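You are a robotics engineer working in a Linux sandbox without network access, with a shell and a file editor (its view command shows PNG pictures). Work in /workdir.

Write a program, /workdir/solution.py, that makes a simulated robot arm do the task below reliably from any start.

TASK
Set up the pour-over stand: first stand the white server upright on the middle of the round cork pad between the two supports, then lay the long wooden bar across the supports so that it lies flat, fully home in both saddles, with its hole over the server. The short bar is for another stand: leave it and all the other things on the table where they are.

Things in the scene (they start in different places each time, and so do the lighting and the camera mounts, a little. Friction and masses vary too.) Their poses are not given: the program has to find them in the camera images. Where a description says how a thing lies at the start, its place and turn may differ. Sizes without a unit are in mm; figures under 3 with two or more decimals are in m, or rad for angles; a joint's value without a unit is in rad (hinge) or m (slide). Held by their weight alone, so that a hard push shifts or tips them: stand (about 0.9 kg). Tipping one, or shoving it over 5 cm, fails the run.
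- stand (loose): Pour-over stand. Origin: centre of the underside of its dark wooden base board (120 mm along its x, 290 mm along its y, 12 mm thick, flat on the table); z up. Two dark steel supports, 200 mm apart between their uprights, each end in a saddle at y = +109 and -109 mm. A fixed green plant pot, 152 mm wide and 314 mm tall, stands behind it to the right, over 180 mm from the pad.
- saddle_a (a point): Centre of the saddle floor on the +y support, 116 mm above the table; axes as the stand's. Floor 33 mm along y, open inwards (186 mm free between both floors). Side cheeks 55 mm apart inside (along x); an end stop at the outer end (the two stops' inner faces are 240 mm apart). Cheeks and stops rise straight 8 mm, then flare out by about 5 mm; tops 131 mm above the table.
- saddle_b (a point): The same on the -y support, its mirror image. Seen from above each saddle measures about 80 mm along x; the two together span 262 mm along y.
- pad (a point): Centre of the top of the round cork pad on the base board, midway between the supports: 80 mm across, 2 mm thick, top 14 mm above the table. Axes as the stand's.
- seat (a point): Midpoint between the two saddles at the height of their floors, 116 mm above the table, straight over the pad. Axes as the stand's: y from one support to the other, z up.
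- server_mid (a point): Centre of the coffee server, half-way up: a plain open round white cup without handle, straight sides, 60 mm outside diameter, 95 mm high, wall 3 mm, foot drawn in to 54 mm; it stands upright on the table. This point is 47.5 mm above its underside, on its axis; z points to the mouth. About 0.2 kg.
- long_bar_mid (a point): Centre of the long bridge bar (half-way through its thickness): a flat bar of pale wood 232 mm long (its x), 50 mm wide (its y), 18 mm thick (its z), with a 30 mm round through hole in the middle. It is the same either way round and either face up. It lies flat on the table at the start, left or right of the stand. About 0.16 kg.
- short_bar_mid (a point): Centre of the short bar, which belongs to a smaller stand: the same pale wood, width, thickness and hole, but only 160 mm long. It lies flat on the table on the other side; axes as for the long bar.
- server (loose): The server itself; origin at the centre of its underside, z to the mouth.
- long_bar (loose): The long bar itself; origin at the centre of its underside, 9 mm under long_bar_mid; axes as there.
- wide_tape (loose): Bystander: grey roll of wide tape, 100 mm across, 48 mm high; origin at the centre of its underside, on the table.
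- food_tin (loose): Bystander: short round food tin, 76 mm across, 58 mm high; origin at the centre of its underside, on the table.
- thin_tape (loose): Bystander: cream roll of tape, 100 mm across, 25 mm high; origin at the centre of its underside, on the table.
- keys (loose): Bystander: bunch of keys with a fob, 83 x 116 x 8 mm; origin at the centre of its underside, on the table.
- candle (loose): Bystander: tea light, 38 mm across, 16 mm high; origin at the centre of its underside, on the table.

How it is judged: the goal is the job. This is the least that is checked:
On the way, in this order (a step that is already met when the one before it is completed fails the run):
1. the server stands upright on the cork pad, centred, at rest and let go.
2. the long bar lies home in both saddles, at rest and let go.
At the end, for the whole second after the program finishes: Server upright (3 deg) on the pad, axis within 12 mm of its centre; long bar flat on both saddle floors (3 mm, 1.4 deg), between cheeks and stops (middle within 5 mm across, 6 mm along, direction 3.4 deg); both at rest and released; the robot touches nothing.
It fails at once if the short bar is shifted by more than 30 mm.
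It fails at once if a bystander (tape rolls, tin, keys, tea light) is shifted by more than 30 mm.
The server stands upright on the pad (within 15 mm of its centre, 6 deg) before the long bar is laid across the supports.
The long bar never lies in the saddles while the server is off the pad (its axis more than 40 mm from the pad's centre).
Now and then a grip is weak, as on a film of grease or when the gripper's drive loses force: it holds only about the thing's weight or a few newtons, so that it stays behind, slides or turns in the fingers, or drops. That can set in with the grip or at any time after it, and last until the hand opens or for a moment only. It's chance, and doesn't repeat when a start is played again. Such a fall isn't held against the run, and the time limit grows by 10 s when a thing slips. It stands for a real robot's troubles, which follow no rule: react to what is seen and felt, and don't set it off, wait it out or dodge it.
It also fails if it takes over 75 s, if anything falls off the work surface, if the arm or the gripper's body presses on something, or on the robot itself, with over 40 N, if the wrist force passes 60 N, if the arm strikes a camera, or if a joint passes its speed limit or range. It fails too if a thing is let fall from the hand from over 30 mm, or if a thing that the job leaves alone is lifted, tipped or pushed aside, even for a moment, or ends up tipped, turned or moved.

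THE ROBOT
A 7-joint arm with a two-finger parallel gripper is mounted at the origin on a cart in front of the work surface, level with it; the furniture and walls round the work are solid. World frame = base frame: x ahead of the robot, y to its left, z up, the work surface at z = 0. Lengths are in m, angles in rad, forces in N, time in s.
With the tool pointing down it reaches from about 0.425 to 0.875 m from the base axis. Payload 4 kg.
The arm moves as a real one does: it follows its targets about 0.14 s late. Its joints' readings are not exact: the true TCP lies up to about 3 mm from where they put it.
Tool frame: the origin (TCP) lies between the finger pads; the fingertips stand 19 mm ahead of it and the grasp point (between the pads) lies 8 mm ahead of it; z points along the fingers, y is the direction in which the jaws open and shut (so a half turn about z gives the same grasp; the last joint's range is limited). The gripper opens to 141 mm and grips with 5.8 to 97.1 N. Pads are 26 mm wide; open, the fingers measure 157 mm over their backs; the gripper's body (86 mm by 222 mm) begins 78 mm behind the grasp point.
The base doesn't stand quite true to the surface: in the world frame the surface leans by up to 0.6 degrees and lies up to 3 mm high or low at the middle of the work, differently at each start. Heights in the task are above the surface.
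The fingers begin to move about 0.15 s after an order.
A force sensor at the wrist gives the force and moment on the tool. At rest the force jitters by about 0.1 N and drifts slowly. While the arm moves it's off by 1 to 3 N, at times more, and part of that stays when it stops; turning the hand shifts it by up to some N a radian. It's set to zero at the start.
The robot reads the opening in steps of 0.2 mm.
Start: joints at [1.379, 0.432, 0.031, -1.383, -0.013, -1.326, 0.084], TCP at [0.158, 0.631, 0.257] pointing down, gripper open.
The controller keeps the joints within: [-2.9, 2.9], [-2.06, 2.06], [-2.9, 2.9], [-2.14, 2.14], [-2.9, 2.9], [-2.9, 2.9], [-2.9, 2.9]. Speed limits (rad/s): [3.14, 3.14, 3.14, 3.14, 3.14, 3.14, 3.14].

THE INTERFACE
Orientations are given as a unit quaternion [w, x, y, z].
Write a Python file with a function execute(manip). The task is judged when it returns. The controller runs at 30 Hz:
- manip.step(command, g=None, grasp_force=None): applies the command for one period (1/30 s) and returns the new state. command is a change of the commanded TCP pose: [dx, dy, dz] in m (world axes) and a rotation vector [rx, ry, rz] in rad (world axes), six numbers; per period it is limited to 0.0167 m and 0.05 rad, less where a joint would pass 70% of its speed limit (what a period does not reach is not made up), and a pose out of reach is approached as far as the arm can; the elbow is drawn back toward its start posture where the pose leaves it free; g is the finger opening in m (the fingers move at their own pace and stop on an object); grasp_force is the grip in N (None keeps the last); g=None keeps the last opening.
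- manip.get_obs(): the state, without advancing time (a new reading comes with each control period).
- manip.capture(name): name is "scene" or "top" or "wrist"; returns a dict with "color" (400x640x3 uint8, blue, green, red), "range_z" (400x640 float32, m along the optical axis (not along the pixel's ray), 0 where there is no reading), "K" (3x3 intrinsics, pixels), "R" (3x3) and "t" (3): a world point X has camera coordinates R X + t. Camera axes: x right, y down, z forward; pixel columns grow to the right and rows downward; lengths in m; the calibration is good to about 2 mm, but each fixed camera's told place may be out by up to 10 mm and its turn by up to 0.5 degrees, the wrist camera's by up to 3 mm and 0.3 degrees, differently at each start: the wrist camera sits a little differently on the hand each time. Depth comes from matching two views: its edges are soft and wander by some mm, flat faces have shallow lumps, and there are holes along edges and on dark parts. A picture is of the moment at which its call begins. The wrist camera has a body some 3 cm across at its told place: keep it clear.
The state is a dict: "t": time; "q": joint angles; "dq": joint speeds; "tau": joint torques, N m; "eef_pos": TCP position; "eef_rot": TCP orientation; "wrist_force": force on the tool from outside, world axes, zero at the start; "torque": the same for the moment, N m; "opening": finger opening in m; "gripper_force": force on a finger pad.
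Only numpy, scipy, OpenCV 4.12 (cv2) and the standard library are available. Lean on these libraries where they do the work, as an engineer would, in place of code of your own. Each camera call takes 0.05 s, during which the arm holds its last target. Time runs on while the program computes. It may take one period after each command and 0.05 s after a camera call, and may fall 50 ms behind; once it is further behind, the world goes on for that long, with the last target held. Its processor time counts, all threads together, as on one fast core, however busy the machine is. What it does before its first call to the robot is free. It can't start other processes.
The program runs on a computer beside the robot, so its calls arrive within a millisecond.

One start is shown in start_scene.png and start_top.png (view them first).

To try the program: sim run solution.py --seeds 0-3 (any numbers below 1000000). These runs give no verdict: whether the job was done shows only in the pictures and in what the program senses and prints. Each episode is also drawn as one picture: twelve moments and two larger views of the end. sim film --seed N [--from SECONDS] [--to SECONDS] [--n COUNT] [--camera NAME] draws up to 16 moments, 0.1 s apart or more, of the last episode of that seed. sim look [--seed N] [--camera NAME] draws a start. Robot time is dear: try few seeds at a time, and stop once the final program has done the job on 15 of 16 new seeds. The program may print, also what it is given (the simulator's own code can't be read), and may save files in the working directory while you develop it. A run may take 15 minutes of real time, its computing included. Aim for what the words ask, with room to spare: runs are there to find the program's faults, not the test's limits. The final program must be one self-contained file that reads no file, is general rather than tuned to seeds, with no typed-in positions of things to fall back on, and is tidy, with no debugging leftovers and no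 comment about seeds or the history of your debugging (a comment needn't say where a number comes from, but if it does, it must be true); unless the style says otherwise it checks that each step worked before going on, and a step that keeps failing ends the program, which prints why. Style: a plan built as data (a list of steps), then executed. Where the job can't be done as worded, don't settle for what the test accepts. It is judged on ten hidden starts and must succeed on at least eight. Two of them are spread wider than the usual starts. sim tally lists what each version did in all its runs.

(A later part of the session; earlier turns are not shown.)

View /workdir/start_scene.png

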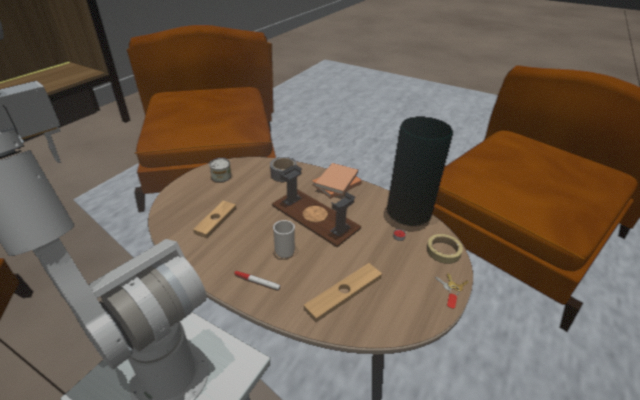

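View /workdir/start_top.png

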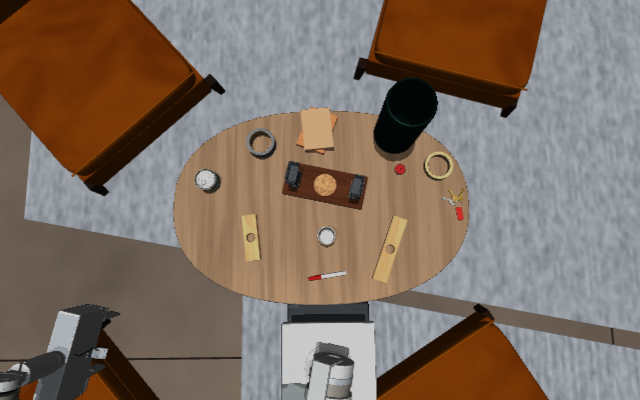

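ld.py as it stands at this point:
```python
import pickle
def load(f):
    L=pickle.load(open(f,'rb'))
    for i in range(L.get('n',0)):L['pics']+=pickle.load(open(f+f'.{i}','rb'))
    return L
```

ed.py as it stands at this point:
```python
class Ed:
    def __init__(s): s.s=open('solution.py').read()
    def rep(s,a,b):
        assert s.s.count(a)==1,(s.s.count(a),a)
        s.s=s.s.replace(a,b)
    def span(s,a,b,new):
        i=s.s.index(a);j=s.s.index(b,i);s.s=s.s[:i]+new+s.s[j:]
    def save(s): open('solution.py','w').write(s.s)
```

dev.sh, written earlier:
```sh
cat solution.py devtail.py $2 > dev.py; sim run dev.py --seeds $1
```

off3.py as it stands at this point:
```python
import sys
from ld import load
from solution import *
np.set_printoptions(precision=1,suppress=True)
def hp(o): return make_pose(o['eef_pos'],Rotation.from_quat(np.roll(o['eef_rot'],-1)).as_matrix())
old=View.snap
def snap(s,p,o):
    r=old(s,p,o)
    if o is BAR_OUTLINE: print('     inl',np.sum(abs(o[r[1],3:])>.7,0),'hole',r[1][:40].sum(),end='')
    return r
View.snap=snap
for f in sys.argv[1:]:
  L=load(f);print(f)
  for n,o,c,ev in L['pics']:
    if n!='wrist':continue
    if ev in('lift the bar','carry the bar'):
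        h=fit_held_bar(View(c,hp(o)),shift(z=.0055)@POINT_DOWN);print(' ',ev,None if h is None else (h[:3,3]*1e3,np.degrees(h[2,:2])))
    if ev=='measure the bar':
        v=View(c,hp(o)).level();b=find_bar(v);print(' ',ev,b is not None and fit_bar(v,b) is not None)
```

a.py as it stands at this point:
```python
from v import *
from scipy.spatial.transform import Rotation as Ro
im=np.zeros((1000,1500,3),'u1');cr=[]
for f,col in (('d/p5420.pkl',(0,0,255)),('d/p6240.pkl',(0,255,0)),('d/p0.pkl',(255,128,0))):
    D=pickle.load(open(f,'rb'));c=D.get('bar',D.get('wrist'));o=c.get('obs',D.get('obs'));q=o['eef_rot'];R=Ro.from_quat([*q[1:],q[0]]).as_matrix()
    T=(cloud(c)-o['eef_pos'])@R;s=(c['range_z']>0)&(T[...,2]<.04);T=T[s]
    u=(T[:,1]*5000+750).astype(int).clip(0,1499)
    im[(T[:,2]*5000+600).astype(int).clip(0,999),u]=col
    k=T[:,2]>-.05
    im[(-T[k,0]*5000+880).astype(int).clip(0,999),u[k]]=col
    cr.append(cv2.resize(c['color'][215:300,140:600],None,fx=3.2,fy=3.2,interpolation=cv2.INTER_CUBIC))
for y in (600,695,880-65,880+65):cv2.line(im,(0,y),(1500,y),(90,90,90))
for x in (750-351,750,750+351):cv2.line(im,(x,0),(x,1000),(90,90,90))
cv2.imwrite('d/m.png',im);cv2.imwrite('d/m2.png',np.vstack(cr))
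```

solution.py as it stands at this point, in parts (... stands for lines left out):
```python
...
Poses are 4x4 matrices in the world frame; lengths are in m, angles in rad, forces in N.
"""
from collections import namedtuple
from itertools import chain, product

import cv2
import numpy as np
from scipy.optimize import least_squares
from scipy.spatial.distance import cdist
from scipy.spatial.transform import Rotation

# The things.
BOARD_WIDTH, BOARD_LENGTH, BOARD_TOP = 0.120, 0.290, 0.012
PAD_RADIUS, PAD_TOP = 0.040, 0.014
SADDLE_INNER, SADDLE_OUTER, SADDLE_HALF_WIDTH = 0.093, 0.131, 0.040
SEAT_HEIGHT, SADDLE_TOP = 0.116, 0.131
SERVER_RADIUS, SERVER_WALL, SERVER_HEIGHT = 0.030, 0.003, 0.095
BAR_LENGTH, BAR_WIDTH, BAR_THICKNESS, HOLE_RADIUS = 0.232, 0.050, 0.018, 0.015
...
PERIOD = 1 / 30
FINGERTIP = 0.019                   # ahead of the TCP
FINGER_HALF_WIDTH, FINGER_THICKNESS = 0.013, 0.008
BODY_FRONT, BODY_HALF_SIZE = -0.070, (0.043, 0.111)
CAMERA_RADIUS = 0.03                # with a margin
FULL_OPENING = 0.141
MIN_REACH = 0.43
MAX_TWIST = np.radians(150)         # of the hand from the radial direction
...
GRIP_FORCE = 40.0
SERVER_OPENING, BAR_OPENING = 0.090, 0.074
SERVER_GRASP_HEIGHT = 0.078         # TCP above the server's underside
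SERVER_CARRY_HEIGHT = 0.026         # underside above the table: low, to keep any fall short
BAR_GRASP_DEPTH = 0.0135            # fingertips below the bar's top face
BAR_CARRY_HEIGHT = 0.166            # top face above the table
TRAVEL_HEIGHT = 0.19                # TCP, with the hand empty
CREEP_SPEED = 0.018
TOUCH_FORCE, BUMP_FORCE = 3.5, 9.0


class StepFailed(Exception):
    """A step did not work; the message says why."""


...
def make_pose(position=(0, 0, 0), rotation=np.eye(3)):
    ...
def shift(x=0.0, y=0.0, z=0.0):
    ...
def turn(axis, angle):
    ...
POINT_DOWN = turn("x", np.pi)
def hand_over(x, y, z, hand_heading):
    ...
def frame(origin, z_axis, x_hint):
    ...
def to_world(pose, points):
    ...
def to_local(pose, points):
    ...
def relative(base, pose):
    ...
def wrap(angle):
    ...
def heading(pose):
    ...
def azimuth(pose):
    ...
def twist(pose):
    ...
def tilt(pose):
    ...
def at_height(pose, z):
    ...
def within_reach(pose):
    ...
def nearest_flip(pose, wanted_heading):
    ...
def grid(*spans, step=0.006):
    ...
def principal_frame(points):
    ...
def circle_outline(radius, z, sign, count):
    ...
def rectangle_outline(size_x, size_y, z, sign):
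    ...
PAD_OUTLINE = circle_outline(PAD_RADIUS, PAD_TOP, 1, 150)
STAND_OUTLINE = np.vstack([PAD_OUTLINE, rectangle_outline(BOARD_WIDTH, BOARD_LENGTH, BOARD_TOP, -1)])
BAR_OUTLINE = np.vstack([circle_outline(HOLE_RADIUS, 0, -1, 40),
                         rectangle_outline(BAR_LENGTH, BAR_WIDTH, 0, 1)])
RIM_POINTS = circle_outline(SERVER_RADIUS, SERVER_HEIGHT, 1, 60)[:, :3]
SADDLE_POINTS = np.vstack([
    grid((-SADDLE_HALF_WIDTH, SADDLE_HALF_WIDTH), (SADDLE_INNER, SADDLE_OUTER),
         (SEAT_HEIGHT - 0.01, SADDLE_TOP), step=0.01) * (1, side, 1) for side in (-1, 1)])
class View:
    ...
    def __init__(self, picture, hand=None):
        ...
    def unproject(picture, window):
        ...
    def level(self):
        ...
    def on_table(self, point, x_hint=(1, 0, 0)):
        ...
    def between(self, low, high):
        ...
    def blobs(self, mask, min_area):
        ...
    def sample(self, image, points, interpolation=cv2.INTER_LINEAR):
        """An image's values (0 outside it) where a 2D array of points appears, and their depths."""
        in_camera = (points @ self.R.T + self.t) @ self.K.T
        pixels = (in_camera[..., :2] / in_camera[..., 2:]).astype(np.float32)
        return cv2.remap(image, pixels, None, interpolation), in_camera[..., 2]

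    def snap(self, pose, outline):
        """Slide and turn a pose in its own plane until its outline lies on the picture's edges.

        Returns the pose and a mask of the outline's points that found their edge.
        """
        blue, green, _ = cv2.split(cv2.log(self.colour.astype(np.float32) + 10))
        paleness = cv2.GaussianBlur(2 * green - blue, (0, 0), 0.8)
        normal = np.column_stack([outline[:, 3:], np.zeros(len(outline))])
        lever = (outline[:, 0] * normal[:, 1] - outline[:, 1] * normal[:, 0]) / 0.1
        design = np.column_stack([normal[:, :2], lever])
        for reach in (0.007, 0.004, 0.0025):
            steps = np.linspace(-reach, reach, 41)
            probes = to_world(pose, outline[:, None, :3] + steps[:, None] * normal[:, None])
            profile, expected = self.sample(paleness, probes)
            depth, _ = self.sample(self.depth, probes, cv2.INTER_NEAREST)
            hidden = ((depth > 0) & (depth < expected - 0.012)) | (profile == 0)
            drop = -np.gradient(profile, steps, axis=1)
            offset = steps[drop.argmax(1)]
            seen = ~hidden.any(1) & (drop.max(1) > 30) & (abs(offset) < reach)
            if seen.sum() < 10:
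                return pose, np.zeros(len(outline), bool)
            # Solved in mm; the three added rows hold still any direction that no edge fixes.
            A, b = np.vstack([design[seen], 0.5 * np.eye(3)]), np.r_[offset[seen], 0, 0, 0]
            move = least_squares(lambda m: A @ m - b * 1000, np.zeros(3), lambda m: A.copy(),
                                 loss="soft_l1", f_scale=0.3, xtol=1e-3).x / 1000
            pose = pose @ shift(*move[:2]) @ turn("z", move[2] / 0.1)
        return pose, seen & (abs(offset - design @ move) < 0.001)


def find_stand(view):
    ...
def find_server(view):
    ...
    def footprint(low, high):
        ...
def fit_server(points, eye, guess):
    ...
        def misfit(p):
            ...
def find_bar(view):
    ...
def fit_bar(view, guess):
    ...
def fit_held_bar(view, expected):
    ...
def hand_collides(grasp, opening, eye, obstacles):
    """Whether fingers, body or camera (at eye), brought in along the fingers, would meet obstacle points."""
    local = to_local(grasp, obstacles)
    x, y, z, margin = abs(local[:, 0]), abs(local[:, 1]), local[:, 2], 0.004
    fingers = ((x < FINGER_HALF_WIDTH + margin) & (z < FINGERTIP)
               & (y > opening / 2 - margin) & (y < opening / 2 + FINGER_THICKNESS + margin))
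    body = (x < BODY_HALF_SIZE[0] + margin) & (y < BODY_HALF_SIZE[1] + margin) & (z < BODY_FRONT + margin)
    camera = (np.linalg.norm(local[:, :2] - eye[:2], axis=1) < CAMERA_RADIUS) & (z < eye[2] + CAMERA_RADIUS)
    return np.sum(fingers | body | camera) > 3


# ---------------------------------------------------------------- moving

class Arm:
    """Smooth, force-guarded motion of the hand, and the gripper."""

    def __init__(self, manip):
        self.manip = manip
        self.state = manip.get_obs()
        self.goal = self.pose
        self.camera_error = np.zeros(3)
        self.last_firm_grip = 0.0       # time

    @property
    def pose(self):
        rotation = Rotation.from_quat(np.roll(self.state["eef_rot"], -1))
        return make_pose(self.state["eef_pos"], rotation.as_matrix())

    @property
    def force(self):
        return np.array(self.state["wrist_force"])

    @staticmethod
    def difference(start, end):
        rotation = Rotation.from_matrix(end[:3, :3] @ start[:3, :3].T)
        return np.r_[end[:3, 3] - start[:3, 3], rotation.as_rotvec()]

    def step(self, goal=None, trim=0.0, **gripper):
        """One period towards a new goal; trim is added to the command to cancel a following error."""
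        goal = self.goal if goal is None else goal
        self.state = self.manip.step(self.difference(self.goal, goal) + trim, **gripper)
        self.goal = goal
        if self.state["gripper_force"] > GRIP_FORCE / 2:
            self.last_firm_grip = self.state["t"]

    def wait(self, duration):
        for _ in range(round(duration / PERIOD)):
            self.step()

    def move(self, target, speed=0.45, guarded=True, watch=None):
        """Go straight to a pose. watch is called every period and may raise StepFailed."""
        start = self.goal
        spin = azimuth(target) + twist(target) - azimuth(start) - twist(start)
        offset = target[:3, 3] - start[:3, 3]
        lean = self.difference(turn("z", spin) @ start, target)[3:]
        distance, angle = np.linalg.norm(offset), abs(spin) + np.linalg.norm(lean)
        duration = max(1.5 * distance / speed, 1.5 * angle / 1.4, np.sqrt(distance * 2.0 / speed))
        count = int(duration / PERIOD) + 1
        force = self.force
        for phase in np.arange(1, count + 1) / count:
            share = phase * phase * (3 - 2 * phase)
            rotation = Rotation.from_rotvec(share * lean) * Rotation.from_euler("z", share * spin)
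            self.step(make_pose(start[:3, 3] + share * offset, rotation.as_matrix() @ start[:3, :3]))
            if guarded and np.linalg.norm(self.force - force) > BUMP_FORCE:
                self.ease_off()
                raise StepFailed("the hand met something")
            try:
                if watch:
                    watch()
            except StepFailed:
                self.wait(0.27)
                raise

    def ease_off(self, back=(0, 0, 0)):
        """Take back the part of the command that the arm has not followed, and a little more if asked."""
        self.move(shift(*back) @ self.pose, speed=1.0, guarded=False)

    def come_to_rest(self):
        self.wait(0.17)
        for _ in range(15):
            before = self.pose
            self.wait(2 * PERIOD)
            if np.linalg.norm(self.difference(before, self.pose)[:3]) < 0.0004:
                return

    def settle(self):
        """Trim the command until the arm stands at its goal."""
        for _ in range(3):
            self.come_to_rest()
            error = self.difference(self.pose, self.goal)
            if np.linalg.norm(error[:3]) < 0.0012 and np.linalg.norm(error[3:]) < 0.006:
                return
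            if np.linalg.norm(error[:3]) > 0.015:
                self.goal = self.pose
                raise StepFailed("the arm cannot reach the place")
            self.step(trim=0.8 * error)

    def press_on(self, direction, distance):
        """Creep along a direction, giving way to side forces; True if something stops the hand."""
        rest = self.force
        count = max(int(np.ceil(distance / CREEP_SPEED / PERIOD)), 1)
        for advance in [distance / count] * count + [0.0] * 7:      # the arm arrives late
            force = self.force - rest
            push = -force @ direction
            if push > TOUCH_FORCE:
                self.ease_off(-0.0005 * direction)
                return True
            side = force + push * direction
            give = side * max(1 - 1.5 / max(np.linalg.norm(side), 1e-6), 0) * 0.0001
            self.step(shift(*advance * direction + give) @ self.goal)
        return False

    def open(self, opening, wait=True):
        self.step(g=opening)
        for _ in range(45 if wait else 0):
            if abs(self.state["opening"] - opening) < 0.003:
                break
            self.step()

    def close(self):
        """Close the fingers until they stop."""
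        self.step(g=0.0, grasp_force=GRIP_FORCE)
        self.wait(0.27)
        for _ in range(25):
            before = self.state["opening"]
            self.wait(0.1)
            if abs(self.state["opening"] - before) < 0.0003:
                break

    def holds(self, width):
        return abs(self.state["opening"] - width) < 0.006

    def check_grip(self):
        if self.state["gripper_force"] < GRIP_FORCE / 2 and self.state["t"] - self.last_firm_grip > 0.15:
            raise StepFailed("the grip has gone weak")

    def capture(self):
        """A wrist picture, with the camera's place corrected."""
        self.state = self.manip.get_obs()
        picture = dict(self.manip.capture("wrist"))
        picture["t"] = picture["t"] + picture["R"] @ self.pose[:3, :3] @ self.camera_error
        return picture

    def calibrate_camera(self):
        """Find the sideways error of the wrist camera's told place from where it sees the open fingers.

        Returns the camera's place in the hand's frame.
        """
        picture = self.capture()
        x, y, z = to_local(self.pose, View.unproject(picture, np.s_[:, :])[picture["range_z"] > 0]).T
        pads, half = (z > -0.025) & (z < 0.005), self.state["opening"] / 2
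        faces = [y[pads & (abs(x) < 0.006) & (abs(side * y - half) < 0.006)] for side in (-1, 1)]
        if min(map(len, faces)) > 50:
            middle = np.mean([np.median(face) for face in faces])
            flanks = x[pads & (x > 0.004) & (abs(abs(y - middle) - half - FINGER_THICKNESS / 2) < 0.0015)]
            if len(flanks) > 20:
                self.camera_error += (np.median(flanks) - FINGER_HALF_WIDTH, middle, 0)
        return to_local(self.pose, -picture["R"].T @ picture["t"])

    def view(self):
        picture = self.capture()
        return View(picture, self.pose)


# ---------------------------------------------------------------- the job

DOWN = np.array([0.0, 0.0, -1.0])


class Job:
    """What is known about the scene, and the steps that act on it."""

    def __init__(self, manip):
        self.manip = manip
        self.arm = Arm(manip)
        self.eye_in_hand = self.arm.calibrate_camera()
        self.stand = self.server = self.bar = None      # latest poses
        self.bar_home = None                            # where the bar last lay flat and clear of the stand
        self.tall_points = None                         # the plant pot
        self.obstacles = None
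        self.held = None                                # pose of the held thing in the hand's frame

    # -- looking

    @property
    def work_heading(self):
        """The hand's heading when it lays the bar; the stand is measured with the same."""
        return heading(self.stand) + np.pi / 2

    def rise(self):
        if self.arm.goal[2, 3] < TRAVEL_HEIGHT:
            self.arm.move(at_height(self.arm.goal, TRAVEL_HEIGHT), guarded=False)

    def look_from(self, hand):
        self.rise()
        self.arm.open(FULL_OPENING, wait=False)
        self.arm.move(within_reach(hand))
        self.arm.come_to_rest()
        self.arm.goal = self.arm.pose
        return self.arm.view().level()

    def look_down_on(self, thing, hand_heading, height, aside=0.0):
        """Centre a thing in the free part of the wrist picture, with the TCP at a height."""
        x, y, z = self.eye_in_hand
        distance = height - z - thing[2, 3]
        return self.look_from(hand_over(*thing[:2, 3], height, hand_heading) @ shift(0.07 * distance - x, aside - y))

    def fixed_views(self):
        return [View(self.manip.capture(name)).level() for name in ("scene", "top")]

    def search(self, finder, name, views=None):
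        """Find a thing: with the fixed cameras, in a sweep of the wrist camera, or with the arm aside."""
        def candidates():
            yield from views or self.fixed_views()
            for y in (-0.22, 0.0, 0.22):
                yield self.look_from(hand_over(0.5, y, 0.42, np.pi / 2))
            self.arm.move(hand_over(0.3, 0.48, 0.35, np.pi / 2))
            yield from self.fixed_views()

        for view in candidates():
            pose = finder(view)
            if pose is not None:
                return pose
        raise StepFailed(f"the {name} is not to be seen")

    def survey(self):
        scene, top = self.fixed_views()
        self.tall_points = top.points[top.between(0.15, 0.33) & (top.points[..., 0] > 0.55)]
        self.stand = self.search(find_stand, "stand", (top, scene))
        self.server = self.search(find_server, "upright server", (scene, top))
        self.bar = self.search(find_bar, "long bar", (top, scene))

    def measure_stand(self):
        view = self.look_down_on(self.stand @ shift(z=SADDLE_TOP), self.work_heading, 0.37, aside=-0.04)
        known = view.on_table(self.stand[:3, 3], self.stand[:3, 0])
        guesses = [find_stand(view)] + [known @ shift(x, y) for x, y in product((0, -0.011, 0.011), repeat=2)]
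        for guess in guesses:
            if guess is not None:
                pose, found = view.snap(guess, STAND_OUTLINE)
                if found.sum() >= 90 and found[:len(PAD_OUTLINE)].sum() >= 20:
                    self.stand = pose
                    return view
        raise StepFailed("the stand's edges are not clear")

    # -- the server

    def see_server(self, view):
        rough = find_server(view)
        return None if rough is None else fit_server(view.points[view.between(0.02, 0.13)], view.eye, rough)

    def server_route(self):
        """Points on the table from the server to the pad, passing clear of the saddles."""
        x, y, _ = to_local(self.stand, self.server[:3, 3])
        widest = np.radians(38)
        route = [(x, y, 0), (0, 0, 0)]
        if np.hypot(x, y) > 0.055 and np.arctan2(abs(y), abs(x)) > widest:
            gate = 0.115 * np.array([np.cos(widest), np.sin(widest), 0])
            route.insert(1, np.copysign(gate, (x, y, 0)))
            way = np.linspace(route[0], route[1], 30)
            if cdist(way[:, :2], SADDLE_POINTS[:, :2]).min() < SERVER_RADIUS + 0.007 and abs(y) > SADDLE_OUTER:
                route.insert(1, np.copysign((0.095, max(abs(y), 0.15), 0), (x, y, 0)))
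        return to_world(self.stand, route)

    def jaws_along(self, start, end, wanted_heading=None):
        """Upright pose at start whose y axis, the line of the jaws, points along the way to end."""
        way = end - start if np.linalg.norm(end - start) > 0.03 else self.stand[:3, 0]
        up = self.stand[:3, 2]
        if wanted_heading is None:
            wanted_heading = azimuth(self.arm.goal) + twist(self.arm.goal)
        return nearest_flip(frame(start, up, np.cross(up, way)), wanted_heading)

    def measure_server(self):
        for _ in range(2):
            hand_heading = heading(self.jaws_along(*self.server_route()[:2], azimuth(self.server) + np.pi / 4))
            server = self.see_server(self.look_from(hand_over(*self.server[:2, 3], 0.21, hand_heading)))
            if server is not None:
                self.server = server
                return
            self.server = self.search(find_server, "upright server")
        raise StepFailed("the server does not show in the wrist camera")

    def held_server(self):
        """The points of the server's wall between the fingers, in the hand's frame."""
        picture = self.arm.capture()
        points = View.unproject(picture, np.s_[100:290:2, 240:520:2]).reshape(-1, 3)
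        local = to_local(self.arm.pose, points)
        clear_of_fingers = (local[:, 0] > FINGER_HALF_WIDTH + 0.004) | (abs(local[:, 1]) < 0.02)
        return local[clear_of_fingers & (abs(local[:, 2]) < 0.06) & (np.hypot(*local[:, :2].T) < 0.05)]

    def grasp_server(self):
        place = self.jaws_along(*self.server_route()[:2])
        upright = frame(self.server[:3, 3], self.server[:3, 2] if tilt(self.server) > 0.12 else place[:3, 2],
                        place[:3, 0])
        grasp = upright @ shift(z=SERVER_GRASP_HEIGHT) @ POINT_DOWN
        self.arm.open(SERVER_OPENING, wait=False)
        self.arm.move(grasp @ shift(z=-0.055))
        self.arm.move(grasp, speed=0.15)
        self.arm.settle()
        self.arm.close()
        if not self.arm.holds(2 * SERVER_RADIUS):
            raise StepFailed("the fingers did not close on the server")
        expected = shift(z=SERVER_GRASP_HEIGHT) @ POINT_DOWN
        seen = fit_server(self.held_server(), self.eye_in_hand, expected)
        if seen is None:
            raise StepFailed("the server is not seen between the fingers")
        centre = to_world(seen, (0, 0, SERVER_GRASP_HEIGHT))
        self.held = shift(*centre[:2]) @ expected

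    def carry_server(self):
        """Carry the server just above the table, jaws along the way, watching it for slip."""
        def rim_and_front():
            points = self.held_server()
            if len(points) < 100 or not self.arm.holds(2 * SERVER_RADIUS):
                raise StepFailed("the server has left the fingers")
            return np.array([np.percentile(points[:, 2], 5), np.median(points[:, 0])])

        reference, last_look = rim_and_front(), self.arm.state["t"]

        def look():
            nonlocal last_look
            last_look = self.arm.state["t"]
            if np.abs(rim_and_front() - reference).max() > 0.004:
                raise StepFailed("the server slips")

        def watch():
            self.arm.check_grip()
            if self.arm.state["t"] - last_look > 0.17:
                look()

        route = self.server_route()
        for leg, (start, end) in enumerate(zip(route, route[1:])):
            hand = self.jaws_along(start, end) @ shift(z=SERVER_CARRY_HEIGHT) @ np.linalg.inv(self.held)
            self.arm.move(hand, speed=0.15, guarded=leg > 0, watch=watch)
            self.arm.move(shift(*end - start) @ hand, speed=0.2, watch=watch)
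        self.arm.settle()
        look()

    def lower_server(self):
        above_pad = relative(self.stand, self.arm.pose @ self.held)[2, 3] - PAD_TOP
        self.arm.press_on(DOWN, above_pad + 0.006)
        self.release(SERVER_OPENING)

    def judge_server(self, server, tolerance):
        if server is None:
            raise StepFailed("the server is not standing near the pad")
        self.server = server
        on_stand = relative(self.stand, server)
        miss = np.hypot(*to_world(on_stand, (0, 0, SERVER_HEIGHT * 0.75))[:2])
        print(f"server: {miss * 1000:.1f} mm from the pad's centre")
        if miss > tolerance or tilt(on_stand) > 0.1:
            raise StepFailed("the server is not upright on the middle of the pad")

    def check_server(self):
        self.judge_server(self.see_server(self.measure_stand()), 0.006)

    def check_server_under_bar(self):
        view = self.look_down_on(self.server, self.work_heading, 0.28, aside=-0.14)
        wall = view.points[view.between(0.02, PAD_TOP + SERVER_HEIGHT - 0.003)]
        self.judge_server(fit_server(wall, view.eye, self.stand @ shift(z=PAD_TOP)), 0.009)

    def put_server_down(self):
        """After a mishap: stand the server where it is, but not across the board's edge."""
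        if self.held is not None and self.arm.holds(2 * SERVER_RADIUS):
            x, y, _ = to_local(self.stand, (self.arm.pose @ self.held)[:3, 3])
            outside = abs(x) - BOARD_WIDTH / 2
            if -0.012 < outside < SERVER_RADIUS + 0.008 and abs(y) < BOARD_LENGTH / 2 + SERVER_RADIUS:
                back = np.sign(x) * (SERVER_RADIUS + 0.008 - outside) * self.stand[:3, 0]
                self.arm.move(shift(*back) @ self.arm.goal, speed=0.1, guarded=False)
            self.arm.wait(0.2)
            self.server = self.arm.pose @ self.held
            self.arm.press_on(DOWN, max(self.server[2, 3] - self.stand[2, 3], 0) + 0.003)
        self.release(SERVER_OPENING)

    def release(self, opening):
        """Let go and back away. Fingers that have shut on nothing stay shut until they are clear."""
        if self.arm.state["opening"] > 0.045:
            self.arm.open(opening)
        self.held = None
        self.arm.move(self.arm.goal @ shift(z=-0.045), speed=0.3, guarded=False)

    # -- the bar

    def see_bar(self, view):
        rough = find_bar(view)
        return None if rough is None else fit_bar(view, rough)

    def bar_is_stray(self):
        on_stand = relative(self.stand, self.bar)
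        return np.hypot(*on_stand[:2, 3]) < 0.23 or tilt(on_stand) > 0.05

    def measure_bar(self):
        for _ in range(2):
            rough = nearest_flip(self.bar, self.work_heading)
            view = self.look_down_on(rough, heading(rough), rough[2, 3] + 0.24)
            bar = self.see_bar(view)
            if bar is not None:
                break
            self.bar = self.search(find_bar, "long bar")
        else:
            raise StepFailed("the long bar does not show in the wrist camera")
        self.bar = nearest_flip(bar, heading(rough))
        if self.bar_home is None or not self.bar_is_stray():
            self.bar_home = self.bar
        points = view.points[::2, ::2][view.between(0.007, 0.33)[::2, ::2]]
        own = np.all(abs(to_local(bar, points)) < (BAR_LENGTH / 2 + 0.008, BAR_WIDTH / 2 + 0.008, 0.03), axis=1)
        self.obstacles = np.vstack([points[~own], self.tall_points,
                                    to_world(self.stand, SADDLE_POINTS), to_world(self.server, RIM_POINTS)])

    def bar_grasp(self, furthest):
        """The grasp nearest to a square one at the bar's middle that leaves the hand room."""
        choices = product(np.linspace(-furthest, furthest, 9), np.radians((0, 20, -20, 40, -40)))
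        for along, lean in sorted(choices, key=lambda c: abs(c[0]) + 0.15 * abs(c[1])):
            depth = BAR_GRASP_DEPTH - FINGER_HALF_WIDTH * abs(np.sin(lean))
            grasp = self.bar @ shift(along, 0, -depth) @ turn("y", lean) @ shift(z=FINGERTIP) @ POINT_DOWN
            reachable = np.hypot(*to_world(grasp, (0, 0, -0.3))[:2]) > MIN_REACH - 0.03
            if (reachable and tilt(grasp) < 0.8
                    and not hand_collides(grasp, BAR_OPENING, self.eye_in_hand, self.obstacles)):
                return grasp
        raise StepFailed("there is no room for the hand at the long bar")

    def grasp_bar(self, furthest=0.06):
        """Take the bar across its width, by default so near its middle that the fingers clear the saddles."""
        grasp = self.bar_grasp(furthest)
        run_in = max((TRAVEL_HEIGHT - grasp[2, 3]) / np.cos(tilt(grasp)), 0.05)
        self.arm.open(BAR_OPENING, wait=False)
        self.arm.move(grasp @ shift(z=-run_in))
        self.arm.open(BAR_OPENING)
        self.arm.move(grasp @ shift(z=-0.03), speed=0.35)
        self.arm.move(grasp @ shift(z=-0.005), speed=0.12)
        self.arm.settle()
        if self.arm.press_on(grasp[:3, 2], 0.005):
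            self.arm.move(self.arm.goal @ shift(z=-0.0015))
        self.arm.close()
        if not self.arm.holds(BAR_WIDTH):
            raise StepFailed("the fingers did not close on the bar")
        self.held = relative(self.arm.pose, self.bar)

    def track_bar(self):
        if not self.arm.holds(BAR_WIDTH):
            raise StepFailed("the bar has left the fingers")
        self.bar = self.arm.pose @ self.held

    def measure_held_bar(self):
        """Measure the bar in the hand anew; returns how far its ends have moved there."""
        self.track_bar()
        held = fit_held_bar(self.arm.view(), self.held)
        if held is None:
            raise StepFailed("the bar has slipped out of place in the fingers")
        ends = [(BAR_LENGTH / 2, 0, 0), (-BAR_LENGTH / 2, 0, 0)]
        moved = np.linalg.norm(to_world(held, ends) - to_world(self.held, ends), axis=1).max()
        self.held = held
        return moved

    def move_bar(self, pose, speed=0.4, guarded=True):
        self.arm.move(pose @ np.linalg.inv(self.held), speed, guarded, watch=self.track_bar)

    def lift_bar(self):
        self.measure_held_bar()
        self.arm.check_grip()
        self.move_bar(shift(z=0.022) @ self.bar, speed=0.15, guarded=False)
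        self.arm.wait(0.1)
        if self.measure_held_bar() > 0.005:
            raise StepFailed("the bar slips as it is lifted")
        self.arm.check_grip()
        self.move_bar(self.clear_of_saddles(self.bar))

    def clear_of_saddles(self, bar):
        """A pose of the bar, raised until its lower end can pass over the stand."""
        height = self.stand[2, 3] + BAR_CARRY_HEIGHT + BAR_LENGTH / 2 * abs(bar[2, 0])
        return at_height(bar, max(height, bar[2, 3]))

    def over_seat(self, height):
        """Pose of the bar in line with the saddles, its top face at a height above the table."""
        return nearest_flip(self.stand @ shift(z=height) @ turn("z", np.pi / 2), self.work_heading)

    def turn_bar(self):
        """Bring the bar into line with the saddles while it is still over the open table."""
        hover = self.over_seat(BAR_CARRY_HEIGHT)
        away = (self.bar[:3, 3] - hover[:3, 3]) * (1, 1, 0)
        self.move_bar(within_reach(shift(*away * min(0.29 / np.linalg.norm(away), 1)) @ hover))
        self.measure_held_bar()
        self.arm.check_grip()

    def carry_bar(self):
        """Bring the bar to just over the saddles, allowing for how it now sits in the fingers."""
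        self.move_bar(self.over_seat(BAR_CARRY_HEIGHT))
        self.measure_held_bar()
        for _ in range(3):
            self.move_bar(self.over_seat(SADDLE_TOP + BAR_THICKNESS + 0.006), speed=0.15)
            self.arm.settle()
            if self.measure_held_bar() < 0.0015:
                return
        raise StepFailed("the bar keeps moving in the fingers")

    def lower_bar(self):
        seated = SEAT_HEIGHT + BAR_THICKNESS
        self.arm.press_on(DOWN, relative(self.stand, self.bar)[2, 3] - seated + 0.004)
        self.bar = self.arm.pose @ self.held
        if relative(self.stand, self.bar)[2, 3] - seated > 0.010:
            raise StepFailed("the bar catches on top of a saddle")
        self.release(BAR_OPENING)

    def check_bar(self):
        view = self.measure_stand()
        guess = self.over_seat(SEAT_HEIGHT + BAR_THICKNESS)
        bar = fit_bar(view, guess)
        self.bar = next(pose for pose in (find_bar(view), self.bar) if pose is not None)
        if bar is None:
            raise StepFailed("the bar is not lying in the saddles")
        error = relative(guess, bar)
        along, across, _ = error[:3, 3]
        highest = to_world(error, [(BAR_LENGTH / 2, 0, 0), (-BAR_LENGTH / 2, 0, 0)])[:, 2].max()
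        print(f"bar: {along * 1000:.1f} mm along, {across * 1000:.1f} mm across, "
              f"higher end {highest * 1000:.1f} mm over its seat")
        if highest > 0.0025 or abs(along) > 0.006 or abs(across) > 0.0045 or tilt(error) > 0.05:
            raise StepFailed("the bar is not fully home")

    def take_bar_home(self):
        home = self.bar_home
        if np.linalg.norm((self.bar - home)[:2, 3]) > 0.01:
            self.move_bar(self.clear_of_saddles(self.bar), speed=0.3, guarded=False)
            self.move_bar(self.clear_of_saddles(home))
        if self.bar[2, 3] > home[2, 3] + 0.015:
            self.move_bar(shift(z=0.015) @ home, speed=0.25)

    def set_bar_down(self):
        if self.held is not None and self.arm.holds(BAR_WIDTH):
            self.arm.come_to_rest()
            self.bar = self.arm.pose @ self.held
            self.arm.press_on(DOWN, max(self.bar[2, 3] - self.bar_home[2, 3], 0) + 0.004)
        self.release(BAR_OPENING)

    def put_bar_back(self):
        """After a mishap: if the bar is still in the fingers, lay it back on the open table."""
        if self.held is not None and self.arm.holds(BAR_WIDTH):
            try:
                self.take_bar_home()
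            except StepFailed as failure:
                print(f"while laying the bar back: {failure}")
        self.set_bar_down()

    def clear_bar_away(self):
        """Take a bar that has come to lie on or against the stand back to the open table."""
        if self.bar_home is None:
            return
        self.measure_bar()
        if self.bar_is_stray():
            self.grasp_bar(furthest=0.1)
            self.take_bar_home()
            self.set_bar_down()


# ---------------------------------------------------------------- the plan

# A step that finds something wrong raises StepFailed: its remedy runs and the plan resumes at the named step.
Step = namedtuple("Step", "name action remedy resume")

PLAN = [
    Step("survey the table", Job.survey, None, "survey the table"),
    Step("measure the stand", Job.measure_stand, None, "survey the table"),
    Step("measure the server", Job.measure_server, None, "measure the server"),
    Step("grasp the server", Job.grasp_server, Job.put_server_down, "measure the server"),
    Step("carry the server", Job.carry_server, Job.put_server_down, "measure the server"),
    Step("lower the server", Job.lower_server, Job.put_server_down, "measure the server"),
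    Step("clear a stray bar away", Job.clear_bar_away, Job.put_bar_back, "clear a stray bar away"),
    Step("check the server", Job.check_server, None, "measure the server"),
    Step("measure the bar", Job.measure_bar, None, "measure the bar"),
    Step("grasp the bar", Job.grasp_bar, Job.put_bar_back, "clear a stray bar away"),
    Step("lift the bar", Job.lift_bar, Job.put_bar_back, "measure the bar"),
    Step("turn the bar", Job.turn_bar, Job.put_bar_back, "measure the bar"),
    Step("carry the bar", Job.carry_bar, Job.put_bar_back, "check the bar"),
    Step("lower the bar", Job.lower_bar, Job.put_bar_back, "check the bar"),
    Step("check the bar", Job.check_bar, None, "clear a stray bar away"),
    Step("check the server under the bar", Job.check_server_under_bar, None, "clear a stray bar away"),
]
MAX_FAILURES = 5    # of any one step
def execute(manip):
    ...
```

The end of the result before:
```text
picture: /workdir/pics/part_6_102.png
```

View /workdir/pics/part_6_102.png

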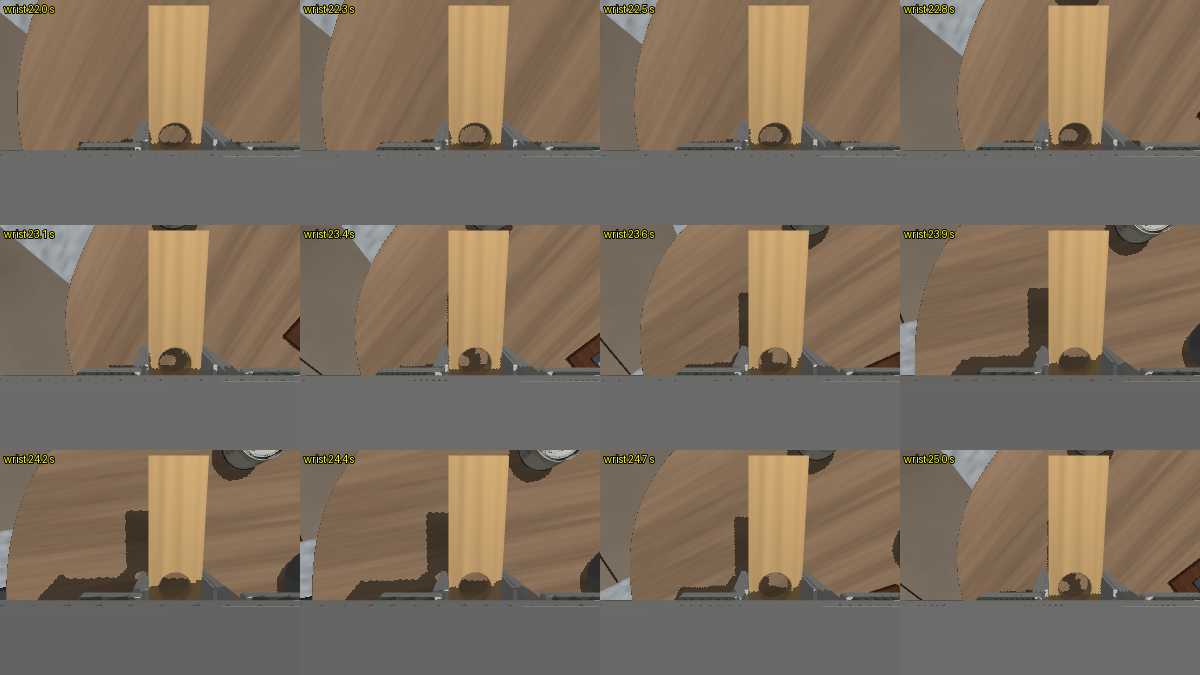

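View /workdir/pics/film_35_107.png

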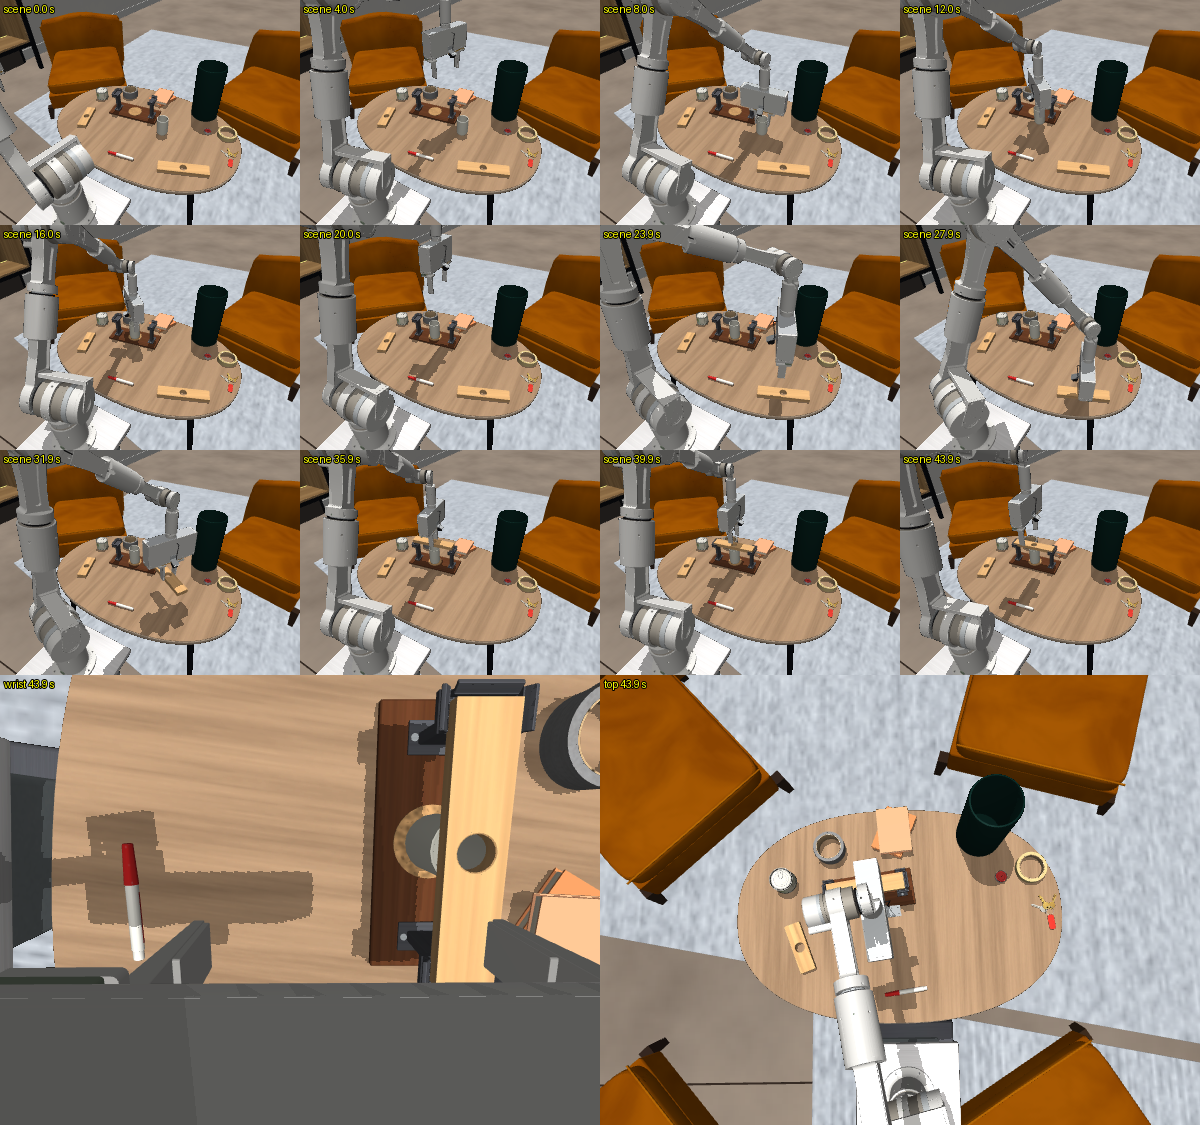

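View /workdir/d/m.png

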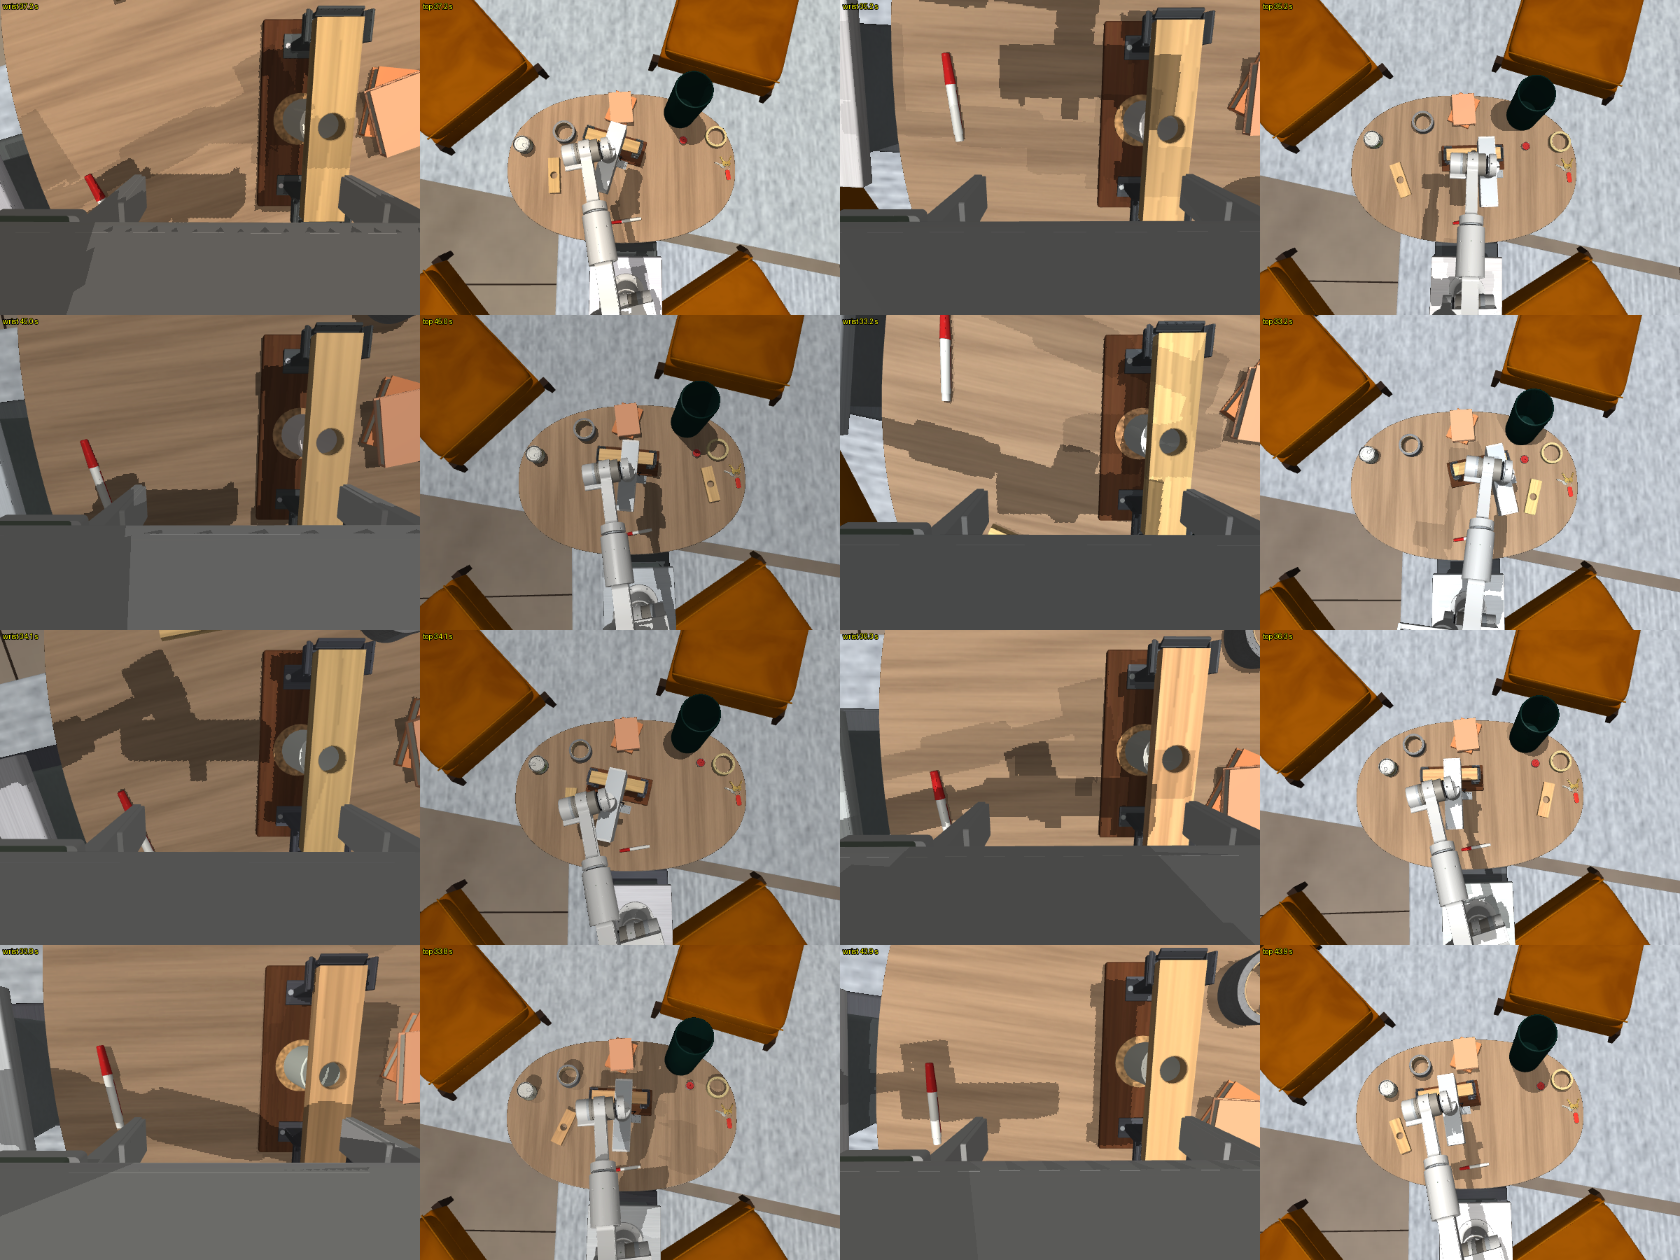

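```bash
cd /workdir; sh dev.sh 102 | grep -v drawn; sed -i "s/('lift the bar','carry the bar')/('lift the bar','carry the bar','turn the bar')/" off3.py; python3 off3.py d/r*.pkl; python3 - <<'E'
import glob,cv2,numpy as np
from ld import load
P=[p for p in load(glob.glob('d/r*.pkl')[0])['pics'] if p[3] in('turn the bar','carry the bar')]
cv2.imwrite('d/m.png',cv2.resize(np.hstack([p[2]['color'][:300,290:470] for p in P[:3]]),None,fx=3,fy=3,interpolation=0))
E
```

View /workdir/d/m.png

```text
seed 102: ran (32.5 s)
  peaks (forces smoothed over 0.04 s; joint_speed as a share of its limit): {'wrist_N': 9.94, 'joint_speed': 0.56}
  printed:
    server: 1.6 mm from the pad's centre
    bar: 0.4 mm along, -0.5 mm across, higher end 0.4 mm over its seat
    server: 1.3 mm from the pad's centre
    Done after 31.1 s.
    0.0:survey 0.0:measure 3.9:measure 5.5:grasp 7.9:carry 11.8:lower 13.9:clear 13.9:check 15.7:measure 17.7:grasp 21.3:lift 22.9:turn 23.9:carry 26.1:lower 28.4:check 29.9:check
    d/r27840.pkl
1 run
d/r27840.pkl
     inl [ 44 132] hole 37  measure the bar True
     inl [11 76] hole 28  lift the bar (array([ 1.2, -0.8,  4.6]), array([0. , 0.2]))
     inl [23 74] hole 26  lift the bar (array([ 0.8, -0.8,  4.6]), array([-0. ,  0.1]))
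     inl [ 5 56] hole 8     inl [ 5 56] hole 8     inl [ 5 57] hole 9     inl [11 75] hole 26  turn the bar (array([ 1.7, -0.7,  4.5]), array([0. , 0.1]))
     inl [10 77] hole 28  carry the bar (array([ 1.3, -0.8,  4.5]), array([-0. ,  0.1]))
     inl [13 78] hole 30  carry the bar (array([ 1.3, -0.9,  4.6]), array([0. , 0.1]))
```

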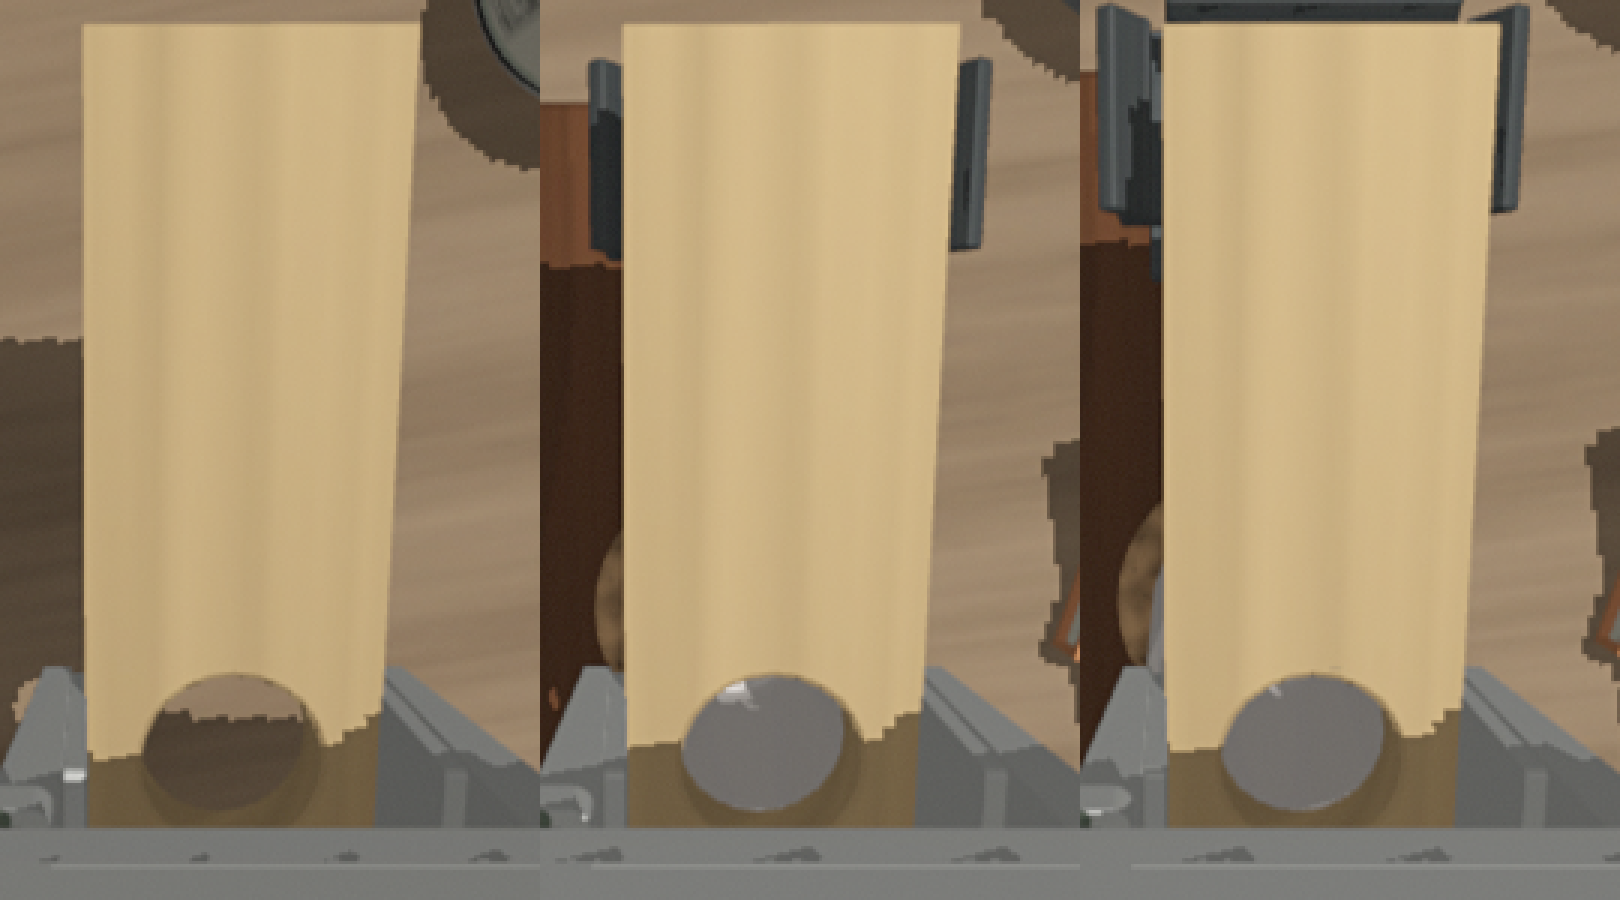

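```bash
cd /workdir; cp solution.py d/old.py; python3 - <<'E'
from ed import Ed
e=Ed()
e.rep("An image's values (0 outside it)","An image's values (NaN outside it)")
e.rep("cv2.remap(image, pixels, None, interpolation)","cv2.remap(image, pixels, None, interpolation, borderValue=np.nan)")
e.span("            hidden = ((depth > 0)","            if seen.sum() < 10",'''            hidden = ((depth > 0) & (depth < expected - 0.012)).any(1)
            drop = np.nan_to_num(-np.gradient(profile, steps, axis=1))
            edges = (drop > MIN_EDGE_SLOPE) & (drop == maximum_filter1d(drop, 5))
            # Nearness counts for more than strength, because shadows make the strongest edges.
            merit = edges * abs(drop) ** 0.3 * np.exp(-2 * (steps / reach) ** 2)
            offset = steps[merit.argmax(1)]
            seen = ~hidden & edges.any(1) & (abs(offset) < reach)
''')
e.rep("from scipy.optimize","from scipy.ndimage import maximum_filter1d\nfrom scipy.optimize")
e.rep("CREEP_SPEED = 0.018\n","MIN_EDGE_SLOPE = 30                 # change of log brightness per m across an edge\nCREEP_SPEED = 0.018\n")
e.rep('''        return self.look_from(hand_over(*thing[:2, 3], height, hand_heading) @ shift(0.07 * distance - x, aside - y))
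''','''        over = hand_over(*thing[:2, 3], height, hand_heading)
        return self.look_from(over @ shift(0.07 * distance - x, aside - y))
''')
e.save()
E
cat > off4.py <<'E'
import sys,glob,pickle,importlib
sys.path.append('d')
from ld import load
import numpy as np
np.set_printoptions(precision=1,suppress=True,linewidth=200)
rng=np.random.default_rng(0)
for mod in sys.argv[1:]:
  S=importlib.import_module(mod);print('==',mod)
  def hp(o): return S.make_pose(o['eef_pos'],S.Rotation.from_quat(np.roll(o['eef_rot'],-1)).as_matrix())
  pics=[p for f in sorted(glob.glob('d/r*.pkl')) for p in load(f)['pics']]
  for f in('d/p5420.pkl','d/p6240.pkl'):
    D=pickle.load(open(f,'rb'));pics+=[('wrist',D[k]['obs'],D[k],ev) for k,ev in(('st90','measure the stand'),('bar','measure the bar'))]
  for n,o,c,ev in pics:
    if n!='wrist':continue
    v=S.View(c,hp(o))
    if ev in('lift the bar','carry the bar','turn the bar'): base=v.hand@S.shift(z=.005)@S.POINT_DOWN;O=S.BAR_OUTLINE;base=v.hand@S.fit_held_bar(v,S.relative(v.hand,base))
    elif ev=='measure the bar': base=S.find_bar(v.level());O=S.BAR_OUTLINE
    elif ev in('measure the stand','check the server','check the bar'):
        r=S.find_stand(v.level());base=last=r if r is not None else last;O=S.STAND_OUTLINE
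    else: continue
    base=v.snap(base,O)[0];R=[];N=[]
    for k in range(20):
        p,f=v.snap(base@S.shift(*rng.uniform(-.0035,.0035,2))@S.turn('z',rng.uniform(-.01,.01)),O)
        R.append(S.relative(base,p)[:2,3]*1e3);N.append(np.sum(abs(O[f,3:])>.7,0))
    print(f'{ev:18}',(S.relative(v.hand,base)[:2,3]*1e3),'maxerr',abs(np.array(R)).max(0),'bad',(abs(np.array(R)).max(1)>1).sum(),'inl min',np.min(N,0),'med',np.median(N,0))
E
python3 off4.py old solution
```

```text
== old
measure the stand  [32.   3.9] maxerr [0.1 0.1] bad 0 inl min [161  68] med [169.  73.]
check the server   [39.2 15.3] maxerr [0.1 0.2] bad 0 inl min [136  46] med [146.5  52. ]
measure the bar    [ 26.  -22.3] maxerr [0.2 0.1] bad 0 inl min [ 42 131] med [ 45. 133.]
lift the bar       [ 1.2 -0.8] maxerr [0.4 0. ] bad 0 inl min [11 76] med [11.  76.5]
lift the bar       [ 0.8 -0.8] maxerr [0.  0.1] bad 0 inl min [23 74] med [23. 75.]
turn the bar       [ 1.7 -0.7] maxerr [7.1 0.1] bad 6 inl min [ 3 56] med [10.  73.5]
carry the bar      [ 1.2 -0.8] maxerr [0.1 0.1] bad 0 inl min [10 76] med [10. 77.]
carry the bar      [ 1.3 -0.9] maxerr [0.1 0. ] bad 0 inl min [12 77] med [13. 79.]
check the bar      [38.  15.7] maxerr [0.1 0.3] bad 0 inl min [142   7] med [145.5  11. ]
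measure the stand  [42.7 35.1] maxerr [0.  0.1] bad 0 inl min [186  77] med [191.  81.]
measure the bar    [56.1 27.3] maxerr [0.2 0.1] bad 0 inl min [ 29 129] med [ 31. 134.]
measure the stand  [47.5 19.8] maxerr [0.1 0.1] bad 0 inl min [194  75] med [198.5  76. ]
measure the bar    [56.  22.4] maxerr [0.1 0. ] bad 0 inl min [ 32 131] med [ 33.  132.5]
== solution
measure the stand  [32.  4.] maxerr [0.2 0.2] bad 0 inl min [212  85] med [213.  86.]
check the server   [39.2 15.4] maxerr [0.2 0.2] bad 0 inl min [175  55] med [176.  56.]
measure the bar    [ 26.  -22.3] maxerr [0.1 0. ] bad 0 inl min [ 46 135] med [ 46. 135.]
lift the bar       [ 0.8 -0.8] maxerr [0.1 0. ] bad 0 inl min [23 76] med [23. 77.]
lift the bar       [ 0.7 -0.8] maxerr [0.1 0. ] bad 0 inl min [23 77] med [23. 77.]
turn the bar       [ 1.  -0.8] maxerr [0.1 0. ] bad 0 inl min [23 74] med [24. 76.]
carry the bar      [ 0.8 -0.8] maxerr [0.2 0.1] bad 0 inl min [22 76] med [22. 77.]
carry the bar      [ 1.1 -0.9] maxerr [0.  0.1] bad 0 inl min [25 79] med [25. 80.]
check the bar      [37.9 15.9] maxerr [0.3 0.4] bad 0 inl min [174  16] med [175.5  17. ]
measure the stand  [42.7 35.1] maxerr [0.1 0.1] bad 0 inl min [204  86] med [204.  88.]
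measure the bar    [56.1 27.2] maxerr [0.1 0.1] bad 0 inl min [ 46 135] med [ 46. 136.]
measure the stand  [47.4 19.8] maxerr [0.1 0. ] bad 0 inl min [208  87] med [208.  89.]
measure the bar    [56.1 22.4] maxerr [0.1 0.1] bad 0 inl min [ 38 133] med [ 39. 135.]
```

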